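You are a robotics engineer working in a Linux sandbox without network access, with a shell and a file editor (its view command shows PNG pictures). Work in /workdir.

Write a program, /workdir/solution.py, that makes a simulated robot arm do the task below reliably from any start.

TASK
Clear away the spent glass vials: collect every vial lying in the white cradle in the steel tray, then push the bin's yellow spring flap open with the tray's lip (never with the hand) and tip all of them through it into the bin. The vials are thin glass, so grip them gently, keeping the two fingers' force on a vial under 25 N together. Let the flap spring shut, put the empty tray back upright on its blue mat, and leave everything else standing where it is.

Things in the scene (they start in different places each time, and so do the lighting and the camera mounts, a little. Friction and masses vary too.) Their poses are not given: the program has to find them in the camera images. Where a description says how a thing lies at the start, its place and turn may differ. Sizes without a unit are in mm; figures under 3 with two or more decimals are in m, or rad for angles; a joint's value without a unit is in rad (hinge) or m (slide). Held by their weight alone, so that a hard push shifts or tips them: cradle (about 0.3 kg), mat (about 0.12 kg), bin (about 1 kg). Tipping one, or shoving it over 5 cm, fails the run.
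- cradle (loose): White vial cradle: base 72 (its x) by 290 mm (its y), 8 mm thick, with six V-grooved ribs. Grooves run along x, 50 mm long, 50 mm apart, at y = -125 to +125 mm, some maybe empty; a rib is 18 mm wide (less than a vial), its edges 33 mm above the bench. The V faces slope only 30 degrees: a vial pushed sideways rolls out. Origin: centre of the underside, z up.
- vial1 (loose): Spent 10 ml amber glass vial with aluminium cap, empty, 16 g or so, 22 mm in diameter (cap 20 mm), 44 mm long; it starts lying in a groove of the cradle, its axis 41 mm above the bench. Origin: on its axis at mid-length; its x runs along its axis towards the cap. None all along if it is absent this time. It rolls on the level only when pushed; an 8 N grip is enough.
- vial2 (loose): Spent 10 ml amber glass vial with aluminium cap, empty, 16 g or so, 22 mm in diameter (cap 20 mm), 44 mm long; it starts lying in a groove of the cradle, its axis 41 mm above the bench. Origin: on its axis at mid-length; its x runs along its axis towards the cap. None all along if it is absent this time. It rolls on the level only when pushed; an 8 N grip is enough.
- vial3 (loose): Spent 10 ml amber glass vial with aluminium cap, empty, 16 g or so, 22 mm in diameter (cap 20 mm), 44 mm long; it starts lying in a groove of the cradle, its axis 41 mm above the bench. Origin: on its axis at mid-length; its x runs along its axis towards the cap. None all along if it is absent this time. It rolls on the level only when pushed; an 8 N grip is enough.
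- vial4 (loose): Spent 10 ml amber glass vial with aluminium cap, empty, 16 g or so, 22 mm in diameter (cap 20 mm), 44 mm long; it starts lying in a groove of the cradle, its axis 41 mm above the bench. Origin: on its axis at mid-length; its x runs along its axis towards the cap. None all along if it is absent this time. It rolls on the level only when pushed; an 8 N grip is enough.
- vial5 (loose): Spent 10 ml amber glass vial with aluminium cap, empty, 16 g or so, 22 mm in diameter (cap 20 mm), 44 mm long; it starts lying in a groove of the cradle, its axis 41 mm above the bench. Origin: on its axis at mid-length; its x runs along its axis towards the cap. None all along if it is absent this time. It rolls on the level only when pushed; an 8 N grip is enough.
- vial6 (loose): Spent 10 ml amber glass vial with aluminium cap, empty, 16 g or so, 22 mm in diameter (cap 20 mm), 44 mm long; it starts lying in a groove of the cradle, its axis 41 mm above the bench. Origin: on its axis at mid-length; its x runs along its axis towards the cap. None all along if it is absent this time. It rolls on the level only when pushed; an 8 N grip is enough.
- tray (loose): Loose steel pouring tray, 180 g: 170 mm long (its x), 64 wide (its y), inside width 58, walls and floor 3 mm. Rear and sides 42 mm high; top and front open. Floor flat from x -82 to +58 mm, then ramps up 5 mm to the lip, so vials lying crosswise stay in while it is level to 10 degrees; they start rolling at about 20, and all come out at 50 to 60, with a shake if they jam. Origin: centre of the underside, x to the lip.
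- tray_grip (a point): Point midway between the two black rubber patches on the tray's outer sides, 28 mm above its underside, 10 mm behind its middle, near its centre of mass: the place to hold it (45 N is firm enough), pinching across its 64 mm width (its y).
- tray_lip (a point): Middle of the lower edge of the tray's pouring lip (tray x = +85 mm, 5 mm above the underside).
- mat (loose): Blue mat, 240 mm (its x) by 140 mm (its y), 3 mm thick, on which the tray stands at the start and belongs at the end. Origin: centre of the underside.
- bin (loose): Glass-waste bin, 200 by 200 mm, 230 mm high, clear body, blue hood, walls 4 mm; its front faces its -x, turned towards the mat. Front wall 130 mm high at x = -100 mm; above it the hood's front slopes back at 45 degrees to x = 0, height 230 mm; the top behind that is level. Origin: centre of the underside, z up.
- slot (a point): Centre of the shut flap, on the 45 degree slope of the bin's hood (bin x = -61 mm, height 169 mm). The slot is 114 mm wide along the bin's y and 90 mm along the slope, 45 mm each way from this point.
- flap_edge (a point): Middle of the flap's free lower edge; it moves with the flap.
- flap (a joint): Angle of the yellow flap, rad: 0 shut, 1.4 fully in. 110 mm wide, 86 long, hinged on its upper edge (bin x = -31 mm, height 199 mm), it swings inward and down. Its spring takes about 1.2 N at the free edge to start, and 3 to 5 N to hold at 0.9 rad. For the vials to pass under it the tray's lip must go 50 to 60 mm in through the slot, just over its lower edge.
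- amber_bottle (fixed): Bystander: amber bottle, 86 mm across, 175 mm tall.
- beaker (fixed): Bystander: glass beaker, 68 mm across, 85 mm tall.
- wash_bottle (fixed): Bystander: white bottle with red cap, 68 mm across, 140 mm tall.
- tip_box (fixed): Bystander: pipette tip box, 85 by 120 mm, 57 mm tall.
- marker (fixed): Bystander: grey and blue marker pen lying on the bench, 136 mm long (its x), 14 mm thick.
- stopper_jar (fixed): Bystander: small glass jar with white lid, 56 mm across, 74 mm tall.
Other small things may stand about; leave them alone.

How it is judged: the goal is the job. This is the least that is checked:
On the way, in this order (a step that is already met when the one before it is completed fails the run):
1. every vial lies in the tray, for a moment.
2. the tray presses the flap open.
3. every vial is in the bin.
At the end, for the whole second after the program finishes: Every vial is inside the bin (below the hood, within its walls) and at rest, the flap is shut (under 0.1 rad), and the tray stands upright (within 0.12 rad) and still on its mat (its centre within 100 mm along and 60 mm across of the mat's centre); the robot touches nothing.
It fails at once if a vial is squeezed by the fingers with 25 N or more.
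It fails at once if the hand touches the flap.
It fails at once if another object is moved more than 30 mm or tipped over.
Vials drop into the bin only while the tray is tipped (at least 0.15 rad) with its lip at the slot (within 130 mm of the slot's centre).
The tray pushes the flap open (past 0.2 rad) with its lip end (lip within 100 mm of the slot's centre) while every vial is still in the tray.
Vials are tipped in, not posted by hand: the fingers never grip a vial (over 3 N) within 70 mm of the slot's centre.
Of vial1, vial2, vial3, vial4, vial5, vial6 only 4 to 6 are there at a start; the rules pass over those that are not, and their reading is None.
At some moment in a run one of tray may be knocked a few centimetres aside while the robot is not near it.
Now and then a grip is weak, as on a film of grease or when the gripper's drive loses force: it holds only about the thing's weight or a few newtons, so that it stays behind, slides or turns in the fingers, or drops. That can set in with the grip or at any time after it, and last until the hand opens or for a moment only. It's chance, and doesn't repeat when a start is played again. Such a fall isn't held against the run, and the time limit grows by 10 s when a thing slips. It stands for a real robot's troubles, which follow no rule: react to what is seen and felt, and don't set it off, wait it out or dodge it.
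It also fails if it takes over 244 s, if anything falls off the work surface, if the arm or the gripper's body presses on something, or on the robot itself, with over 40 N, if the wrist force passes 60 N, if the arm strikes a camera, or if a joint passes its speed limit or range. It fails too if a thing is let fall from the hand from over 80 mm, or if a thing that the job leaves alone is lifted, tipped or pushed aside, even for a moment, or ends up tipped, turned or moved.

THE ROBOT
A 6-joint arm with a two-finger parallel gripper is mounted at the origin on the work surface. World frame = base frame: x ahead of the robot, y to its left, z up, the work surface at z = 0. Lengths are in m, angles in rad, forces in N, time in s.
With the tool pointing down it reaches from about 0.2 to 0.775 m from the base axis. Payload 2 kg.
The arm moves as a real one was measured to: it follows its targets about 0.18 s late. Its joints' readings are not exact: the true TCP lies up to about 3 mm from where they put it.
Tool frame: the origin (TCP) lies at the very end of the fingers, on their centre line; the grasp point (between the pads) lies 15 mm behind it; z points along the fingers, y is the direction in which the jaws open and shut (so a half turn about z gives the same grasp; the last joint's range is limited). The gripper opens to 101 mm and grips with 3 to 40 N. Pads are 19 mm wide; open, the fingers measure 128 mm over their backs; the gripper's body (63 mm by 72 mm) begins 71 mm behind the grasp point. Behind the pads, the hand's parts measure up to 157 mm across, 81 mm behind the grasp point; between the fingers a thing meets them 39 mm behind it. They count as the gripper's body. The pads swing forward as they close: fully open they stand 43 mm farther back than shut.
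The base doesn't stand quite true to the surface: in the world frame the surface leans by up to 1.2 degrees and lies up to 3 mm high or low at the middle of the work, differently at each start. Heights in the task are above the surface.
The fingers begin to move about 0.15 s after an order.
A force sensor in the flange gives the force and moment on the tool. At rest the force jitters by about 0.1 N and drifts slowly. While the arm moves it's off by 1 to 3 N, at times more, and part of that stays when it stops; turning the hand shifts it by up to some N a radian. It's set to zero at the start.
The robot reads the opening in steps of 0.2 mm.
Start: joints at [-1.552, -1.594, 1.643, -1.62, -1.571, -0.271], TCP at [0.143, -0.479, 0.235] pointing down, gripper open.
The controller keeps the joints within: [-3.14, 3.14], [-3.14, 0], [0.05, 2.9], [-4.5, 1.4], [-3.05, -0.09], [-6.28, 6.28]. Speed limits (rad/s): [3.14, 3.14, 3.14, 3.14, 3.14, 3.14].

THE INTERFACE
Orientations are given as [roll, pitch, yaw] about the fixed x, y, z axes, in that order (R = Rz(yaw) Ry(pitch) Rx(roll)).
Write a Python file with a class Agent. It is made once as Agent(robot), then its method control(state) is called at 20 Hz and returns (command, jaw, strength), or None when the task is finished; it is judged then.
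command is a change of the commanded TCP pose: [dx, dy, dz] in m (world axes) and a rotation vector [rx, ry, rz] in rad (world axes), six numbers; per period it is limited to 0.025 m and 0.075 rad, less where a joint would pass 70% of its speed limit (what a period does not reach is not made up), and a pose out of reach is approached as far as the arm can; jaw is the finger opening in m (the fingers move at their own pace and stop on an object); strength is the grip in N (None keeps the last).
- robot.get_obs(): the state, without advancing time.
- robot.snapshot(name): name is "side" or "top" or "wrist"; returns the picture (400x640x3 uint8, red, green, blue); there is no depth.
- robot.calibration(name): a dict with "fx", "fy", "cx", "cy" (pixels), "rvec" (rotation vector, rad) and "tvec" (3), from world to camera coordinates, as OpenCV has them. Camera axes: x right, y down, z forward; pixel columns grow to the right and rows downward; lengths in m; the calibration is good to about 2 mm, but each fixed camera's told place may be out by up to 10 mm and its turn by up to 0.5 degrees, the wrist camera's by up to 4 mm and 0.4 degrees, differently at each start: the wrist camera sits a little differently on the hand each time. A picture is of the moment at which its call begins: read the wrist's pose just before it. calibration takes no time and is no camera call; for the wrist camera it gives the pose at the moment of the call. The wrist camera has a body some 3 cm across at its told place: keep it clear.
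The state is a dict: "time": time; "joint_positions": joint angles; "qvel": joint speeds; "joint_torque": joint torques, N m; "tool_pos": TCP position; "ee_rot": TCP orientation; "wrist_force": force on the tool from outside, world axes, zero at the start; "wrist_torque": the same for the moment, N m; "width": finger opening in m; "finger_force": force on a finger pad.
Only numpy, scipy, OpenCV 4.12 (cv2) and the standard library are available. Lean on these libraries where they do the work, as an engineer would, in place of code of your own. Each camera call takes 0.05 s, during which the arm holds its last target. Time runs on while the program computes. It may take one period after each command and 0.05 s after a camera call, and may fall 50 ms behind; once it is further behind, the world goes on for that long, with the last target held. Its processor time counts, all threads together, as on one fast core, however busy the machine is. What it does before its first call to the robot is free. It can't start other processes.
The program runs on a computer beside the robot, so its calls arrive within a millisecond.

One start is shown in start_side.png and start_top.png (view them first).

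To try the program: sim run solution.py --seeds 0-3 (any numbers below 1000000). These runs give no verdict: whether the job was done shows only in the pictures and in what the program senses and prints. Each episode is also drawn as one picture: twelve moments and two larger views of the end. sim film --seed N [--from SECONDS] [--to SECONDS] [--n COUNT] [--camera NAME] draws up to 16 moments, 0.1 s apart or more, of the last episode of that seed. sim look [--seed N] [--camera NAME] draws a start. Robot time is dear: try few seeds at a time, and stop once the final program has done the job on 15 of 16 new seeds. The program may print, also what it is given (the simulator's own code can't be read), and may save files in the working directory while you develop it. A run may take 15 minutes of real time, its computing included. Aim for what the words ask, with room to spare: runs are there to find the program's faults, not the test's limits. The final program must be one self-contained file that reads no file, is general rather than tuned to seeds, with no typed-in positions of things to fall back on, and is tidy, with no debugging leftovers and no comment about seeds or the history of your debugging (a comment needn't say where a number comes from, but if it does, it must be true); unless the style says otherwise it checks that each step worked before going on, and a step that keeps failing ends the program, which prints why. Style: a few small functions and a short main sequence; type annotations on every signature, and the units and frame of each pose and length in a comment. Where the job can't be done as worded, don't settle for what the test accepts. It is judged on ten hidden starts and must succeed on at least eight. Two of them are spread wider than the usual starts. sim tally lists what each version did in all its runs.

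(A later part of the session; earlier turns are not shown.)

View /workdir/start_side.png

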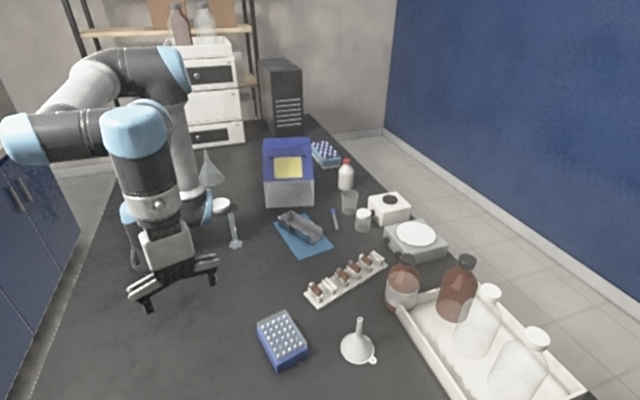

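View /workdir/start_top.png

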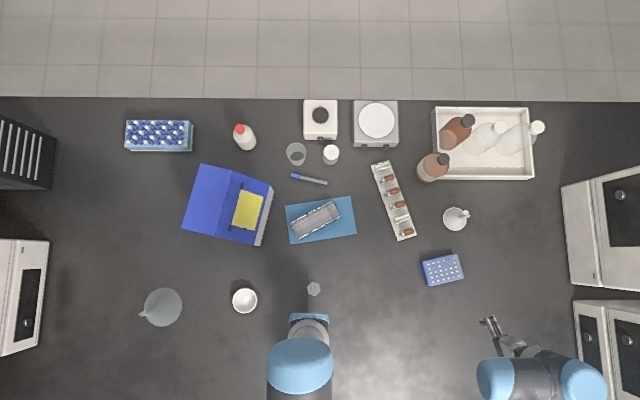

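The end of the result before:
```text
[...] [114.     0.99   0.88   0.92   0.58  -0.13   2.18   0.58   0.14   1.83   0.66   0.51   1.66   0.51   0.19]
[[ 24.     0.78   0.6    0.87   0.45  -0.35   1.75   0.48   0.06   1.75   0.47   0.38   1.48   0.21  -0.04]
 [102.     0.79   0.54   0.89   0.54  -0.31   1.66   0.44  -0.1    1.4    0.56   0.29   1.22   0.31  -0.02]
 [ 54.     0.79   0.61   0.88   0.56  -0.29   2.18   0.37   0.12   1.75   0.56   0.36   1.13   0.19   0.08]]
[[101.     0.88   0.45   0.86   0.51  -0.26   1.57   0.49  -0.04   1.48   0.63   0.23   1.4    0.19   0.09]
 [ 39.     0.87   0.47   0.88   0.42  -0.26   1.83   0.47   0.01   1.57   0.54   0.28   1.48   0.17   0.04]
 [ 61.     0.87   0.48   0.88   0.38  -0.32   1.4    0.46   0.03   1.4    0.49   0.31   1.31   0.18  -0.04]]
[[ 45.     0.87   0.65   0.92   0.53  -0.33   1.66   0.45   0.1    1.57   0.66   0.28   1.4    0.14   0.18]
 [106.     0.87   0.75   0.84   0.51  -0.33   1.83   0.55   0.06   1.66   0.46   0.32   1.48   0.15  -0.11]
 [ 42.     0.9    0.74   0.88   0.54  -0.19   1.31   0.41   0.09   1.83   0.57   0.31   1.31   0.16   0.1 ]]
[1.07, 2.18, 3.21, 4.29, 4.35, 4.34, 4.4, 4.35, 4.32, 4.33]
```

```bash
cd /workdir && cat solution.py | sed -n 1,520p
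```

```bash
cd /workdir && cat solution.py | sed -n 520,1100p
```

```bash
cd /workdir && cat hook.py; ls; ls d old; sim tally
```

```text
"""Collect the spent vials in the tray and tip them through the flap of the glass bin.

Units are m, rad, N and s. A pose is a 4x4 matrix that takes a thing's own frame (as the task
describes it) to the world frame, unless a comment names another. The hand frame is the tool frame
turned half round its x: origin at the TCP, z back along the fingers, x towards the wrist camera.
"""
from collections import deque
from dataclasses import dataclass
from itertools import product
from operator import itemgetter
from typing import Any, Callable, Generator, Iterable, Sequence

import cv2
import numpy as np
from scipy.cluster.vq import kmeans2
from scipy.optimize import least_squares
from scipy.spatial.transform import Rotation

Array = np.ndarray
Steps = Generator[Array, None, Any]  # yields one command per control period
SCORE = itemgetter(1)  # of a (pose, score) pair

# Sizes of the things, m, each in its own frame. A "half" is half the length in x and in y.
VIAL_RADIUS, VIAL_LENGTH = 0.011, 0.044
AMBER_AREA = 7.4e-4  # m^2 of glass that a vial shows from above
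AMBER_OFFSET = 0.004  # from the middle of that glass to the vial's middle
GROOVES, GROOVE_Z = np.linspace(-0.125, 0.125, 6), 0.041  # y and z of a cradled vial's axis
CRADLE_HALF, CRADLE_TOP = (0.036, 0.145), 0.008  # the base
MAT_HALF, MAT_TOP = (0.120, 0.070), 0.003
TRAY_HALF, TRAY_WIDTH, TRAY_GRIP = (0.085, 0.032), 0.064, (-0.010, 0.0, 0.028)
TRAY_REAR, TRAY_RAMP, TRAY_LIP = -0.082, 0.058, 0.085  # x of the flat floor's ends and of the lip
TRAY_FLOOR, TRAY_RIM = 0.003, 0.042  # z
BIN_HALF, SLOT = (0.1, 0.1), (-0.061, 0.0, 0.169)
SILL = (-0.0928, 0.0, 0.1372)  # middle of the slot's lower edge

# The hand and its use; lengths in m.
FINGER, PAD_BACK = 0.0135, 0.015  # a finger's thickness; from fingertip to the middle of the pad
IDLE_JAW, TRAY_JAW = 0.036, 0.080  # openings at which the hand is slim, and goes round the tray
BITE = 0.006  # how far the fingertips reach below a vial's axis
CARRY_Z, OVER_BIN_Z = 0.155, 0.26  # world heights of the TCP for passing over small things, and over all
HAND_ROOM, LEAN_ROOM = 0.14, 0.178  # what the upright and the leaning hand need between their work and the bin
SWEEP_HEIGHT = 0.43  # of the wrist camera over the bench when it looks for fallen vials
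REACH = 0.72  # of the TCP from the base axis, with the hand high up
LEAN = 0.63  # rad by which the hand leans back on the tray, to clear the bin's hood when it tips
STEEP = 62  # degrees by which the tray is tipped
VIAL_GRIP, TRAY_HOLD = 7.0, 40.0  # strengths, N, that press each pad on with about 9 and 45 N
BUMP = 12.0  # N; more than the flap or a sliding tray can push back with
PERIOD = 0.05  # s
CLEAR_ROWS = 190  # the wrist picture's rows above this one are free of the hand


class Failure(Exception):
    """The job cannot go on."""


class Slip(Exception):
    """A grasp has gone wrong: the hand met something, or the thing moved in the fingers or left them."""


# ---------------------------------------------------------------- geometry

def pose(x: float = 0, y: float = 0, z: float = 0, yaw: float = 0, pitch: float = 0, roll: float = 0) -> Array:
    """Pose from a position (m) and angles (rad); a positive pitch dips the x axis."""
    matrix = np.eye(4)
    matrix[:3, :3] = Rotation.from_euler("ZYX", [yaw, pitch, roll]).as_matrix()
    matrix[:3, 3] = x, y, z
    return matrix


def coords(matrix: Array) -> Array:
    """x, y, z (m), yaw, pitch, roll (rad) of a pose."""
    return np.r_[matrix[:3, 3], Rotation.from_matrix(matrix[:3, :3]).as_euler("ZYX")]


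def carry(matrix: Array, points: Any) -> Array:
    """Points (..., 3), m, from a pose's own frame to its parent frame."""
    return np.asarray(points) @ matrix[:3, :3].T + matrix[:3, 3]


def local(matrix: Array, points: Any) -> Array:
    """Points (..., 3), m, from a pose's parent frame to its own frame."""
    return carry(np.linalg.inv(matrix), points)


def heading(at: Array) -> float:
    """World yaw of a pose, rad."""
    return coords(at)[3]


def distance(points: Array, at: Array, half: Sequence[float]) -> Array:
    """Level distance (m) of world points from a rectangle of +-half (m) about a pose; zero inside it."""
    return np.linalg.norm(np.maximum(abs(local(at, points)[..., :2]) - half, 0), axis=-1)


def facing(matrix: Array, yaw: float) -> Array:
    """The pose, or the pose turned half round its z, whichever heads nearer to a world yaw."""
    return matrix if np.cos(heading(matrix) - yaw) >= 0 else matrix @ pose(yaw=np.pi)


def swing(opening: float) -> float:
    """How far (m) the fingertips stand behind the TCP at an opening (m): 55 mm links, 43 mm when open."""
    return 0.055 * (0.998 - np.sqrt(1 - (0.058 + opening / 0.11) ** 2))


# ---------------------------------------------------------------- vision

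@dataclass
class View:
    """A picture, its camera matrix (pixels), the hand's pose then and the camera's pose on the hand."""
    image: Array
    matrix: Array
    hand: Array
    mount: Array

    def project(self, points: Array) -> Array:
        """World points (..., 3), m, to pixels (..., 2)."""
        rays = local(self.hand @ self.mount, points) @ self.matrix.T
        return rays[..., :2] / rays[..., 2:]

    def plan(self, frame: Array, half: Sequence[float], step: float) -> Array:
        """The picture laid onto a frame's xy plane, +-half (m) in x (columns) and y (rows), step m a pixel."""
        grid = np.array([[step, 0, -half[0]], [0, step, -half[1]], [0, 0, 0], [0, 0, 1]])
        warp = self.matrix @ (np.linalg.inv(self.hand @ self.mount) @ frame @ grid)[:3]
        size = [round(2 * h / step) + 1 for h in half]
        return cv2.warpPerspective(self.image, warp, size, flags=cv2.INTER_LINEAR | cv2.WARP_INVERSE_MAP)


class Outline:
    """Points along a thing's straight edges (m, own frame), and the mix of red, green and blue in which
    it outshines its surroundings. An edge is (start, end, direction towards the bright side)."""

    def __init__(self, edges: Iterable[tuple], colour: Sequence[float], spacing: float = 0.006) -> None:
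        rows = []
        for start, end, inward in edges:
            run = np.subtract(end, start)
            count = max(2, round(np.linalg.norm(run) / spacing))
            rows += [(start + run * (i + 0.5) / count, run / np.linalg.norm(run), inward) for i in range(count)]
        self.points, self.along, self.inward = np.array(rows, float).transpose(1, 0, 2)
        self.colour = np.float32(colour)

    def normals(self, view: View, at: Array) -> tuple[Array, Array]:
        """Pixels of the points with the thing at a pose, and unit normals there towards the bright side."""
        pixels, ahead, inside = (view.project(carry(at, self.points + 0.001 * d)) for d in (0, self.along, self.inward))
        normals = (ahead - pixels)[:, ::-1] * (1, -1)
        normals *= np.sign(np.sum(normals * (inside - pixels), 1))[:, None]
        return pixels, normals / (np.linalg.norm(normals, axis=1)[:, None] + 1e-9)


def rectangle(frame: Array, half_x: float, half_y: float) -> list[tuple]:
    """The four edges of a rectangle about the origin of a frame's xy plane (m)."""
    corners = carry(frame, np.array([(1, 1, 0), (-1, 1, 0), (-1, -1, 0), (1, -1, 0)]) * (half_x, half_y, 0))
    return [(a, b, c - b) for a, b, c in zip(corners, np.roll(corners, -1, 0), np.roll(corners, -2, 0))]


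def lip_edges() -> list[tuple]:
    """The tray's lip and the ends of the side walls that stand over it."""
    return [((TRAY_LIP, -0.029, 0.008), (TRAY_LIP, 0.029, 0.008), (-1, 0, 0)),
            *(((TRAY_LIP, y, 0.012), (TRAY_LIP, y, TRAY_RIM), (-1, np.sign(y), 0)) for y in (-0.029, 0.029))]


def rim_edge(x0: float, y0: float, x1: float, y1: float, inward: Sequence[float]) -> tuple:
    """An edge of the tray's rim between two points (m, tray frame)."""
    return (x0, y0, TRAY_RIM), (x1, y1, TRAY_RIM), (*inward, 0)


FLAP_FACE = pose(-0.0614, 0, 0.1686, pitch=-np.pi / 4) @ pose(z=0.0015)  # the shut flap's face, bin frame
CRADLE = Outline(rectangle(pose(z=CRADLE_TOP), *CRADLE_HALF), (0.3, 0.4, 0.3))
MAT = Outline(rectangle(pose(z=MAT_TOP), *MAT_HALF), (-1.5, 0, 1.5))
FLAP = Outline(rectangle(FLAP_FACE, 0.043, 0.055), (0.5, 0.2, -0.7))
TRAY = Outline([*lip_edges(), rim_edge(-0.085, -0.032, -0.085, 0.032, (1, 0)),
                rim_edge(TRAY_REAR, -0.026, TRAY_REAR, 0.026, (-1, 0)),
                *(rim_edge(-0.085, y, TRAY_LIP, y, (0, -y)) for y in (-0.032, 0.032))], (1.4, 0, -0.4))
TRAY_FRONT = Outline([*lip_edges(),
                      *(rim_edge(TRAY_LIP, y - 0.001, TRAY_LIP, y + 0.001, (-1, 0)) for y in (-0.0305, 0.0305) * 3),
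                      *(rim_edge(-0.005, y, TRAY_LIP, y, (0, -y)) for y in (-0.032, -0.029, 0.029, 0.032))],
                     (1, 1, 1), 0.008)


def sample(image: Array, pixels: Array) -> Array:
    """Values of an image at pixels (rows, columns, 2); zero outside it."""
    return cv2.remap(image, pixels.astype(np.float32), None, cv2.INTER_LINEAR)


def find_rectangle(view: View, name: str, size: Sequence[float], z: float,
                   is_thing: Callable[[Array], Array]) -> Array:
    """Rough pose (up to a half turn) of a level rectangle (size, height z: m) within the arm's reach;
    is_thing tells its colour from an HSV picture."""
    step, half, frame = 0.005, (0.4, 0.8), pose(0.4, 0, z)  # all that lies ahead of the robot
    mask = is_thing(cv2.cvtColor(view.plan(frame, half, step), cv2.COLOR_RGB2HSV)).astype(np.float32)
    rows, columns = np.indices(mask.shape) * step
    reach = np.hypot(columns, rows - half[1])
    radius = round(np.hypot(*size) / 2 / step) + 4
    y, x = np.mgrid[-radius:radius + 1, -radius:radius + 1] * step
    found = []
    for yaw in np.arange(0, np.pi, np.pi / 36):
        outside = np.maximum(abs(x * np.cos(yaw) + y * np.sin(yaw)) - size[0] / 2,
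                             abs(y * np.cos(yaw) - x * np.sin(yaw)) - size[1] / 2)
        inner, outer = (outside <= 0) & (outside > -0.03), (outside > 0) & (outside < 0.015)
        score = cv2.filter2D(mask, -1, np.float32(inner / inner.sum() - outer / outer.sum()))
        _, best, _, (column, row) = cv2.minMaxLoc(score, np.uint8((reach > 0.25) & (reach < 0.8)))
        found.append((best, column * step, row * step - half[1], yaw))
    best, x, y, yaw = max(found)
    if best < 0.3:
        raise Failure(f"the top camera does not show the {name}")
    return pose(x, y, 0, yaw)


def best_pose(view: View, outline: Outline, turns: Iterable[Array], shifts: Array,
              evidence: Callable[[Array, Array], Array]) -> tuple[Array, float]:
    """Of the poses in turns, each moved by each of shifts (n, 3; m, world), the one whose outline has the most
    evidence(pixels, normals) of an edge, and its mean evidence."""
    found = []
    for at in turns:
        pixels = view.project(carry(at, outline.points) + shifts[:, None])
        score = evidence(pixels, np.float32(outline.normals(view, at)[1])).mean(1)
        found.append((pose(*shifts[score.argmax()]) @ at, score.max()))
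    return max(found, key=SCORE)


def search(view: View, outline: Outline, guess: Array, reach: float, turn: float) -> Array:
    """Rough pose of a standing thing within reach (m) and turn (rad) of a guess."""
    shade = cv2.GaussianBlur(view.image[:CLEAR_ROWS] @ outline.colour, (0, 0), 2.5)
    slope = np.dstack(np.gradient(shade)[::-1])
    steps = np.arange(-reach, reach + 1e-6, min(0.005, reach / 10))
    turns = [guess @ pose(yaw=yaw) for yaw in np.arange(-turn, turn + 1e-6, 0.05)]

    def evidence(pixels: Array, normals: Array) -> Array:
        return np.tanh(np.einsum("spk,pk->sp", sample(slope, pixels), normals).clip(0) / 6)

    return best_pose(view, outline, turns, np.array(list(product(steps, steps, [0]))), evidence)[0]


def track_tray(view: View, hold: Array) -> tuple[Array, bool]:
    """The held tray's pose in the hand frame, given the last one, and whether it shows there. What lies behind it
    may be brighter or darker, so edges of either sign count. The last pose stands unless another is clearly better."""
    image = cv2.GaussianBlur(view.image[:CLEAR_ROWS + 50].astype(np.float32), (0, 0), 0.9)
    dy, dx = np.gradient(image, axis=(0, 1))
    steepest = cv2.dilate((dx * dx + dy * dy).mean(2), np.ones((3, 3))) + 2
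    field = np.dstack([(dx * dx - dy * dy).mean(2) / steepest, 2 * (dx * dy).mean(2) / steepest])  # at double angles
    pads = view.hand @ pose(z=PAD_BACK + swing(TRAY_WIDTH))

    def evidence(pixels: Array, normals: Array) -> Array:
        nx, ny = normals.T
        return np.einsum("spk,kp->sp", sample(field, pixels), np.array([nx * nx - ny * ny, 2 * nx * ny])).clip(0) ** 2

    def best(start: Array, pitches: Sequence[float], *shifts: Sequence[float]) -> tuple[Array, float]:
        turns = [pads @ pose(pitch=pitch) @ np.linalg.inv(pads) @ start for pitch in pitches]
        return best_pose(view, TRAY_FRONT, turns, np.array(list(product(*shifts))) @ view.hand[:3, :3].T, evidence)

    def refine(start: Array) -> tuple[Array, float]:
        return best(start, np.linspace(-0.03, 0.03, 5), *(np.linspace(-mm, mm, 9) / 1000 for mm in (3, 2, 4)))

    same, score = best(view.hand @ hold, [0], [-0.0005, 0, 0.0005], np.linspace(-0.002, 0.002, 9), [-0.001, 0, 0.001])
    found = view.hand @ pose(y=local(view.hand, same[:3, 3])[1] - hold[1, 3]) @ hold
    near, near_score = refine(found)
    if near_score > max(score + 0.05, 0.42):
        found, score = near, near_score
    if near_score < 0.4:
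        rough = [best(found, [pitch], np.arange(-0.035, 0.035, 0.001), [0], np.arange(-0.03, 0.015, 0.002))
                 for pitch in np.linspace(-0.8, 0.8, 41)]
        far, far_score = max((refine(refine(at)[0]) for at, _ in sorted(rough, key=SCORE)[-4:]), key=SCORE)
        if far_score > max(near_score + 0.1, 0.37):
            found, score = far, far_score
    return np.linalg.inv(view.hand) @ found, max(score, near_score) > 0.26


def match(view: View, outline: Outline, at: Array, reach: float) -> tuple[Array, Array, Array]:
    """For each outline point the picture's steepest edge within reach (pixels), its normal, and if it is clear."""
    pixels, normals = outline.normals(view, at)
    offsets = np.arange(-reach - 1, reach + 1.01, 0.25)
    shade = cv2.GaussianBlur(view.image @ outline.colour, (0, 0), 0.8)
    profile = sample(shade, pixels[:, None] + offsets[:, None] * normals[:, None])
    rise = profile[:, 8:] - profile[:, :-8]
    peak = np.maximum(rise - 0.7 * rise.max(1, keepdims=True), 0) + 1e-9
    edges = pixels + (peak @ offsets[4:-4] / peak.sum(1))[:, None] * normals
    in_view = np.all((pixels > reach + 2) & (pixels < (view.image.shape[1] - reach - 2, CLEAR_ROWS)), 1)
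    return edges, normals, in_view & (rise.max(1) > 10)


def fit(sightings: Callable[[Array], list[tuple[View, Outline, Array]]], spread: Sequence[float],
        reaches: Sequence[int] = (7, 4, 2)) -> tuple[Array, float]:
    """Adjust parameters (zero at first, expected within spread) until the outlines that sightings places with
    them lie on the pictures' edges. Also returns the share of outline points that then do."""
    def misses(values: Array) -> Array:
        return np.concatenate([np.sum((view.project(carry(at, outline.points)) - edges) * normals, 1)[clear]
                               for (view, outline, at), (edges, normals, clear) in zip(sightings(values), matches)])

    values = np.zeros(len(spread))
    for reach in reaches:
        matches = [match(*sighting, reach) for sighting in sightings(values)]
        values = least_squares(lambda v: np.r_[misses(v), v / spread], values, loss="soft_l1",
                               x_scale=spread, max_nfev=8, ftol=1e-3).x
    return values, np.sum(abs(misses(values)) < 1.5) / sum(len(clear) for _, _, clear in matches)


def amber(view: View, frame: Array, half: Sequence[float]) -> Array:
    """Mask of amber glass on a frame's xy plane, +-half (m), at 1 mm a pixel."""
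    red, green, blue = cv2.split(cv2.GaussianBlur(view.image[:CLEAR_ROWS].astype(np.float32), (0, 0), 0.7))
    warmth = (2 * red - green - blue) / (red + green + blue + 15)
    warmth -= np.median(warmth[::4, ::4].clip(-0.03, 0.06))  # the tint of the light
    glass = (warmth > 0.065) & (green - blue < 0.75 * (red - green) + 2)  # not the flap's yellow
    mask = View(np.uint8(glass) * 255, view.matrix, view.hand, view.mount).plan(frame, half, 0.001)
    mask = cv2.morphologyEx(np.uint8(mask > 127), cv2.MORPH_CLOSE, np.ones((3, 3)))
    contours, _ = cv2.findContours(mask, cv2.RETR_EXTERNAL, cv2.CHAIN_APPROX_SIMPLE)
    cv2.drawContours(mask, contours, -1, 1, cv2.FILLED)
    return cv2.morphologyEx(mask, cv2.MORPH_OPEN, cv2.getStructuringElement(cv2.MORPH_ELLIPSE, (5, 5)))


def find_glass(view: View, frame: Array, half: Sequence[float]) -> list[Array]:
    """Poses (up to a half turn) of vial-sized patches of amber, taken to lie on a frame's xy plane within
    +-half (m). A patch the size of a few vials is split."""
    mask = amber(view, frame, half)
    count, labels, stats, _ = cv2.connectedComponentsWithStats(mask)
    thickness = 0.002 * cv2.distanceTransform(mask, cv2.DIST_L2, 3)
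    found = []
    for label in range(1, count):
        size = stats[label, cv2.CC_STAT_AREA] * 1e-6 / AMBER_AREA
        if 0.35 < size < 4.5 and thickness[labels == label].max() > 0.014:
            spots = np.argwhere(labels == label)[:, ::-1] * 0.001 - half
            middles, part = kmeans2(spots, int(max(size + 0.3, 1)), minit="++", seed=0)
            for index, middle in enumerate(middles):
                x, y = np.linalg.eigh(np.cov(spots[part == index].T))[1][:, 1]
                found.append(frame @ pose(*middle, 0, np.arctan2(y, x)))
    return found


def whole_vial(view: View, glass: Array) -> Array:
    """Pose of the vial whose glass lies at a pose: the cap is at the end that stands out from the ground."""
    patch = view.plan(glass, (0.035, 0.02), 0.001).astype(np.float32)
    ground = np.median(np.vstack([patch[0], patch[-1], patch[:, 0], patch[:, -1]]), 0)
    behind, ahead = (np.linalg.norm(patch[14:27, column:column + 5] - ground, axis=2).mean() for column in (11, 55))
    return glass @ pose(AMBER_OFFSET if ahead > behind else -AMBER_OFFSET)


def cradled_vials(view: View, cradle: Array) -> list[Array]:
    """Poses (up to a half turn) of the vials that lie properly in the cradle's grooves."""
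    mask = amber(view, cradle @ pose(z=GROOVE_Z), (0.04, 0.15))
    vials = []
    for groove in GROOVES:
        row = round((groove + 0.15) * 1000)
        strip = mask[row - 8:row + 9]
        glass = np.flatnonzero(strip.mean(0) > 0.3) * 0.001 - 0.04
        if len(glass) > 27 and min(strip[:6].sum(), strip[-6:].sum()) > 50:
            x = glass.mean()
            vials.append(cradle @ pose(x - np.clip(x, -AMBER_OFFSET, AMBER_OFFSET), groove, GROOVE_Z))
    return vials


def clutter(view: View, grasp: Array, width: float) -> float:
    """Share of the ground under the open fingers that shows edges; grasp is the hand's pose, width (m) the vial's."""
    shade = cv2.GaussianBlur(view.plan(grasp, (0.014, width / 2 + 0.028), 0.001).astype(np.float32), (0, 0), 1.2)
    slope = np.hypot(*np.gradient(shade, axis=(0, 1))).max(2)
    return float(np.mean(np.vstack([slope[:23], slope[-23:]]) > 4))


@dataclass
class Load:
    """What lies in the tray: the number of vials, the length (m) they cover, and how far forward (tray x, m)."""
    count: int
    length: float
    front: float


def tray_load(view: View, tray: Array) -> Load:
    """Measure the vials in the tray."""
    mask = amber(view, tray @ pose(z=TRAY_FLOOR + VIAL_RADIUS), (0.095, 0.03))
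    covered = np.flatnonzero(mask.sum(0) > 8) * 0.001 - 0.095
    return Load(round(mask.sum() * 1e-6 / AMBER_AREA), len(covered) * 0.001, covered.max(initial=TRAY_REAR))


# ---------------------------------------------------------------- the arm

class Arm:
    """Smooth moves of the hand, the fingers, and the cameras."""

    def __init__(self, robot: Any) -> None:
        self.robot, self.state = robot, robot.get_obs()
        self.target = self.hand()  # the commanded pose
        self.jaw, self.strength = IDLE_JAW, VIAL_GRIP
        self.held = 0.0  # width (m) of the thing in the fingers
        self.hold = self.gripped = np.eye(4)  # the held tray in the hand frame: now, and as it was gripped
        self.least_force, self.weak = 0.0, 0  # pad force (N) asked of the grip, and periods spent under it
        self.mount = np.linalg.inv(self.target) @ self.camera("wrist")[1]  # camera in the hand frame

    def hand(self) -> Array:
        """The hand's measured pose."""
        roll, pitch, yaw = self.state["ee_rot"]
        return pose(*self.state["tool_pos"], yaw, pitch, roll - np.pi)

    def force(self) -> Array:
        """Force on the hand, N, world axes."""
        return np.array(self.state["wrist_force"])

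    def camera(self, name: str) -> tuple[Array, Array]:
        """A camera's matrix (pixels) and its told pose."""
        told = self.robot.calibration(name)
        inverse = pose(*np.ravel(told["tvec"]))
        inverse[:3, :3] = Rotation.from_rotvec(np.ravel(told["rvec"])).as_matrix()
        return np.array([[told["fx"], 0, told["cx"]], [0, told["fy"], told["cy"]], [0, 0, 1]]), np.linalg.inv(inverse)

    def view(self, name: str = "wrist") -> View:
        """Take a picture."""
        self.state = self.robot.get_obs()
        matrix, told = self.camera(name)
        hand, mount = (self.hand(), self.mount) if name == "wrist" else (np.eye(4), told)
        return View(self.robot.snapshot(name), matrix, hand, mount)

    def step(self, target: Array) -> Steps:
        """One period towards a nearby pose."""
        turn = Rotation.from_matrix(target[:3, :3] @ self.target[:3, :3].T).as_rotvec()
        shift, self.target = target[:3, 3] - self.target[:3, 3], target
        yield np.r_[shift, turn]
        if self.state["width"] < self.held - 0.008:
            self.held = 0.0
            raise Slip("it left the fingers")
        self.weak = self.weak + 1 if self.state["finger_force"] < self.least_force else 0
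        if self.weak == 5:
            raise Slip("the grip has lost its force")

    def wait(self, seconds: float) -> Steps:
        """Hold still."""
        for _ in range(round(seconds / PERIOD)):
            yield from self.step(self.target)

    def move(self, *goals: Array, speed: float = 0.3, turn: float = 1.1, settle: float = 0.3,
             limit: float = np.inf) -> Steps:
        """Move through poses without stopping, at up to speed (m/s) and turn (rad/s), then settle (s).
        A rise in force of over limit (N) within half a second raises Slip."""
        knots = np.array([coords(p) for p in (self.target, *goals)])
        legs = np.diff(knots, axis=0)
        last_joint = np.diff(np.arctan2(knots[:, 1], knots[:, 0])) - legs[:, 3]  # rad; it is kept to 1.5 rad/s
        times = np.max([np.linalg.norm(legs[:, :3], axis=1) / speed, np.linalg.norm(legs[:, 3:], axis=1) / turn,
                        abs(last_joint) / 1.5], axis=0)
        times = np.r_[0, np.cumsum(times + 1e-6)]
        pace = np.convolve(np.ones(int(times[-1] / PERIOD) + 1), np.ones(6))
        forces = deque([self.force()], 10)
        for time in np.cumsum(pace) / pace.sum() * times[-1]:
            yield from self.step(pose(*(np.interp(time, times, column) for column in knots.T)))
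            forces.append(self.force())
            if np.linalg.norm(forces[-1] - forces[0]) > limit:
                yield from self.step(self.hand())
                raise Slip("the hand felt a bump")
        if settle:
            yield from self.arrive(settle)

    def arrive(self, settle: float) -> Steps:
        """Wait settle (s), and make up for any motion that the controller's speed limit has cut off."""
        goal = self.target
        for attempt in range(4):
            yield from self.wait(settle)
            error = coords(np.linalg.inv(goal) @ self.hand())
            if np.linalg.norm(error[:3]) < 0.003 and np.linalg.norm(error[3:]) < 0.015:
                return
            if attempt:
                self.target = self.hand()
                yield from self.move(goal, speed=0.05, turn=0.4, settle=0)
        raise Failure(f"the arm cannot reach {goal[:3, 3].round(3)}")

    def rise(self, z: float, speed: float = 0.3) -> Steps:
        """Go straight up to a TCP height (m), if lower."""
        if z > self.target[2, 3] + 0.001:
            yield from self.move(pose(z=z - self.target[2, 3]) @ self.target, speed=speed, settle=0)

    def travel(self, goal: Array, z: float, speed: float = 0.3, settle: float = 0.3) -> Steps:
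        """Go to a pose, moving sideways only at a TCP height of z (m) or more."""
        above = [pose(z=z - p[2, 3]) @ p for p in (self.target, goal) if p[2, 3] < z]
        yield from self.move(*above, goal, speed=speed, settle=settle)

    def lower(self, drop: float, speed: float, limit: float) -> Steps:
        """Go down by drop (m) at a speed (m/s). On feeling limit (N) stop pressing and return True."""
        start, rest = self.target, self.force()[2]
        for depth in np.r_[np.arange(0, drop, speed * PERIOD)[1:], [drop] * 6]:
            yield from self.step(pose(z=-depth) @ start)
            if self.force()[2] - rest > limit:
                yield from self.step(pose(z=self.hand()[2, 3] - start[2, 3]) @ start)
                return True
        return False

    def fingers(self, jaw: float, strength: float | None = None) -> Steps:
        """Order an opening (m) and a grip (N), and wait until the fingers stand still."""
        self.held, self.jaw, self.strength = 0.0, jaw, strength or self.strength
        yield from self.wait(0.25)
        for _ in range(20):
            before = self.state["width"]
            yield from self.wait(2 * PERIOD)
            if abs(self.state["width"] - before) < 0.0005:
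                return

    def grip(self, width: float, strength: float) -> Steps:
        """Close on a thing of a width (m) with a strength (N); if it is not there, open again and raise Slip."""
        opening = self.jaw
        yield from self.fingers(max(width - 0.02, 0.0), strength)
        found = self.state["width"]
        if abs(found - width) > min(0.005, 0.6 * width):
            yield from self.fingers(opening)
            raise Slip(f"the fingers closed to {found * 1000:.0f} mm")
        self.held = width

    def viewpoint(self, point: Array, yaw: float, height: float, aside: float = 0.0) -> Array:
        """Hand pose that puts the camera height (m) over a world point and aside (m) along the hand's x,
        as far as the arm reaches, with the point in the middle of the picture's clear rows."""
        camera = pose(*point, yaw) @ pose(aside, 0, height, pitch=np.arctan2(aside, height) - 0.1)
        hand = camera @ pose(*-self.mount[:3, 3])
        hand[:2, 3] *= min(1, REACH / np.linalg.norm(hand[:2, 3]))
        return hand

    def look(self, point: Array, yaw: float, height: float, aside: float = 0.0, z: float = CARRY_Z) -> Steps:
        """Travel at z (m) or higher to a viewpoint and return the view from there."""
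        yield from self.travel(self.viewpoint(point, yaw, height, aside), z)
        return self.view()


# ---------------------------------------------------------------- finding things

@dataclass
class Scene:
    """World poses of the things, the tray's load when last seen, and how many vials there are."""
    cradle: Array
    mat: Array
    bin: Array
```

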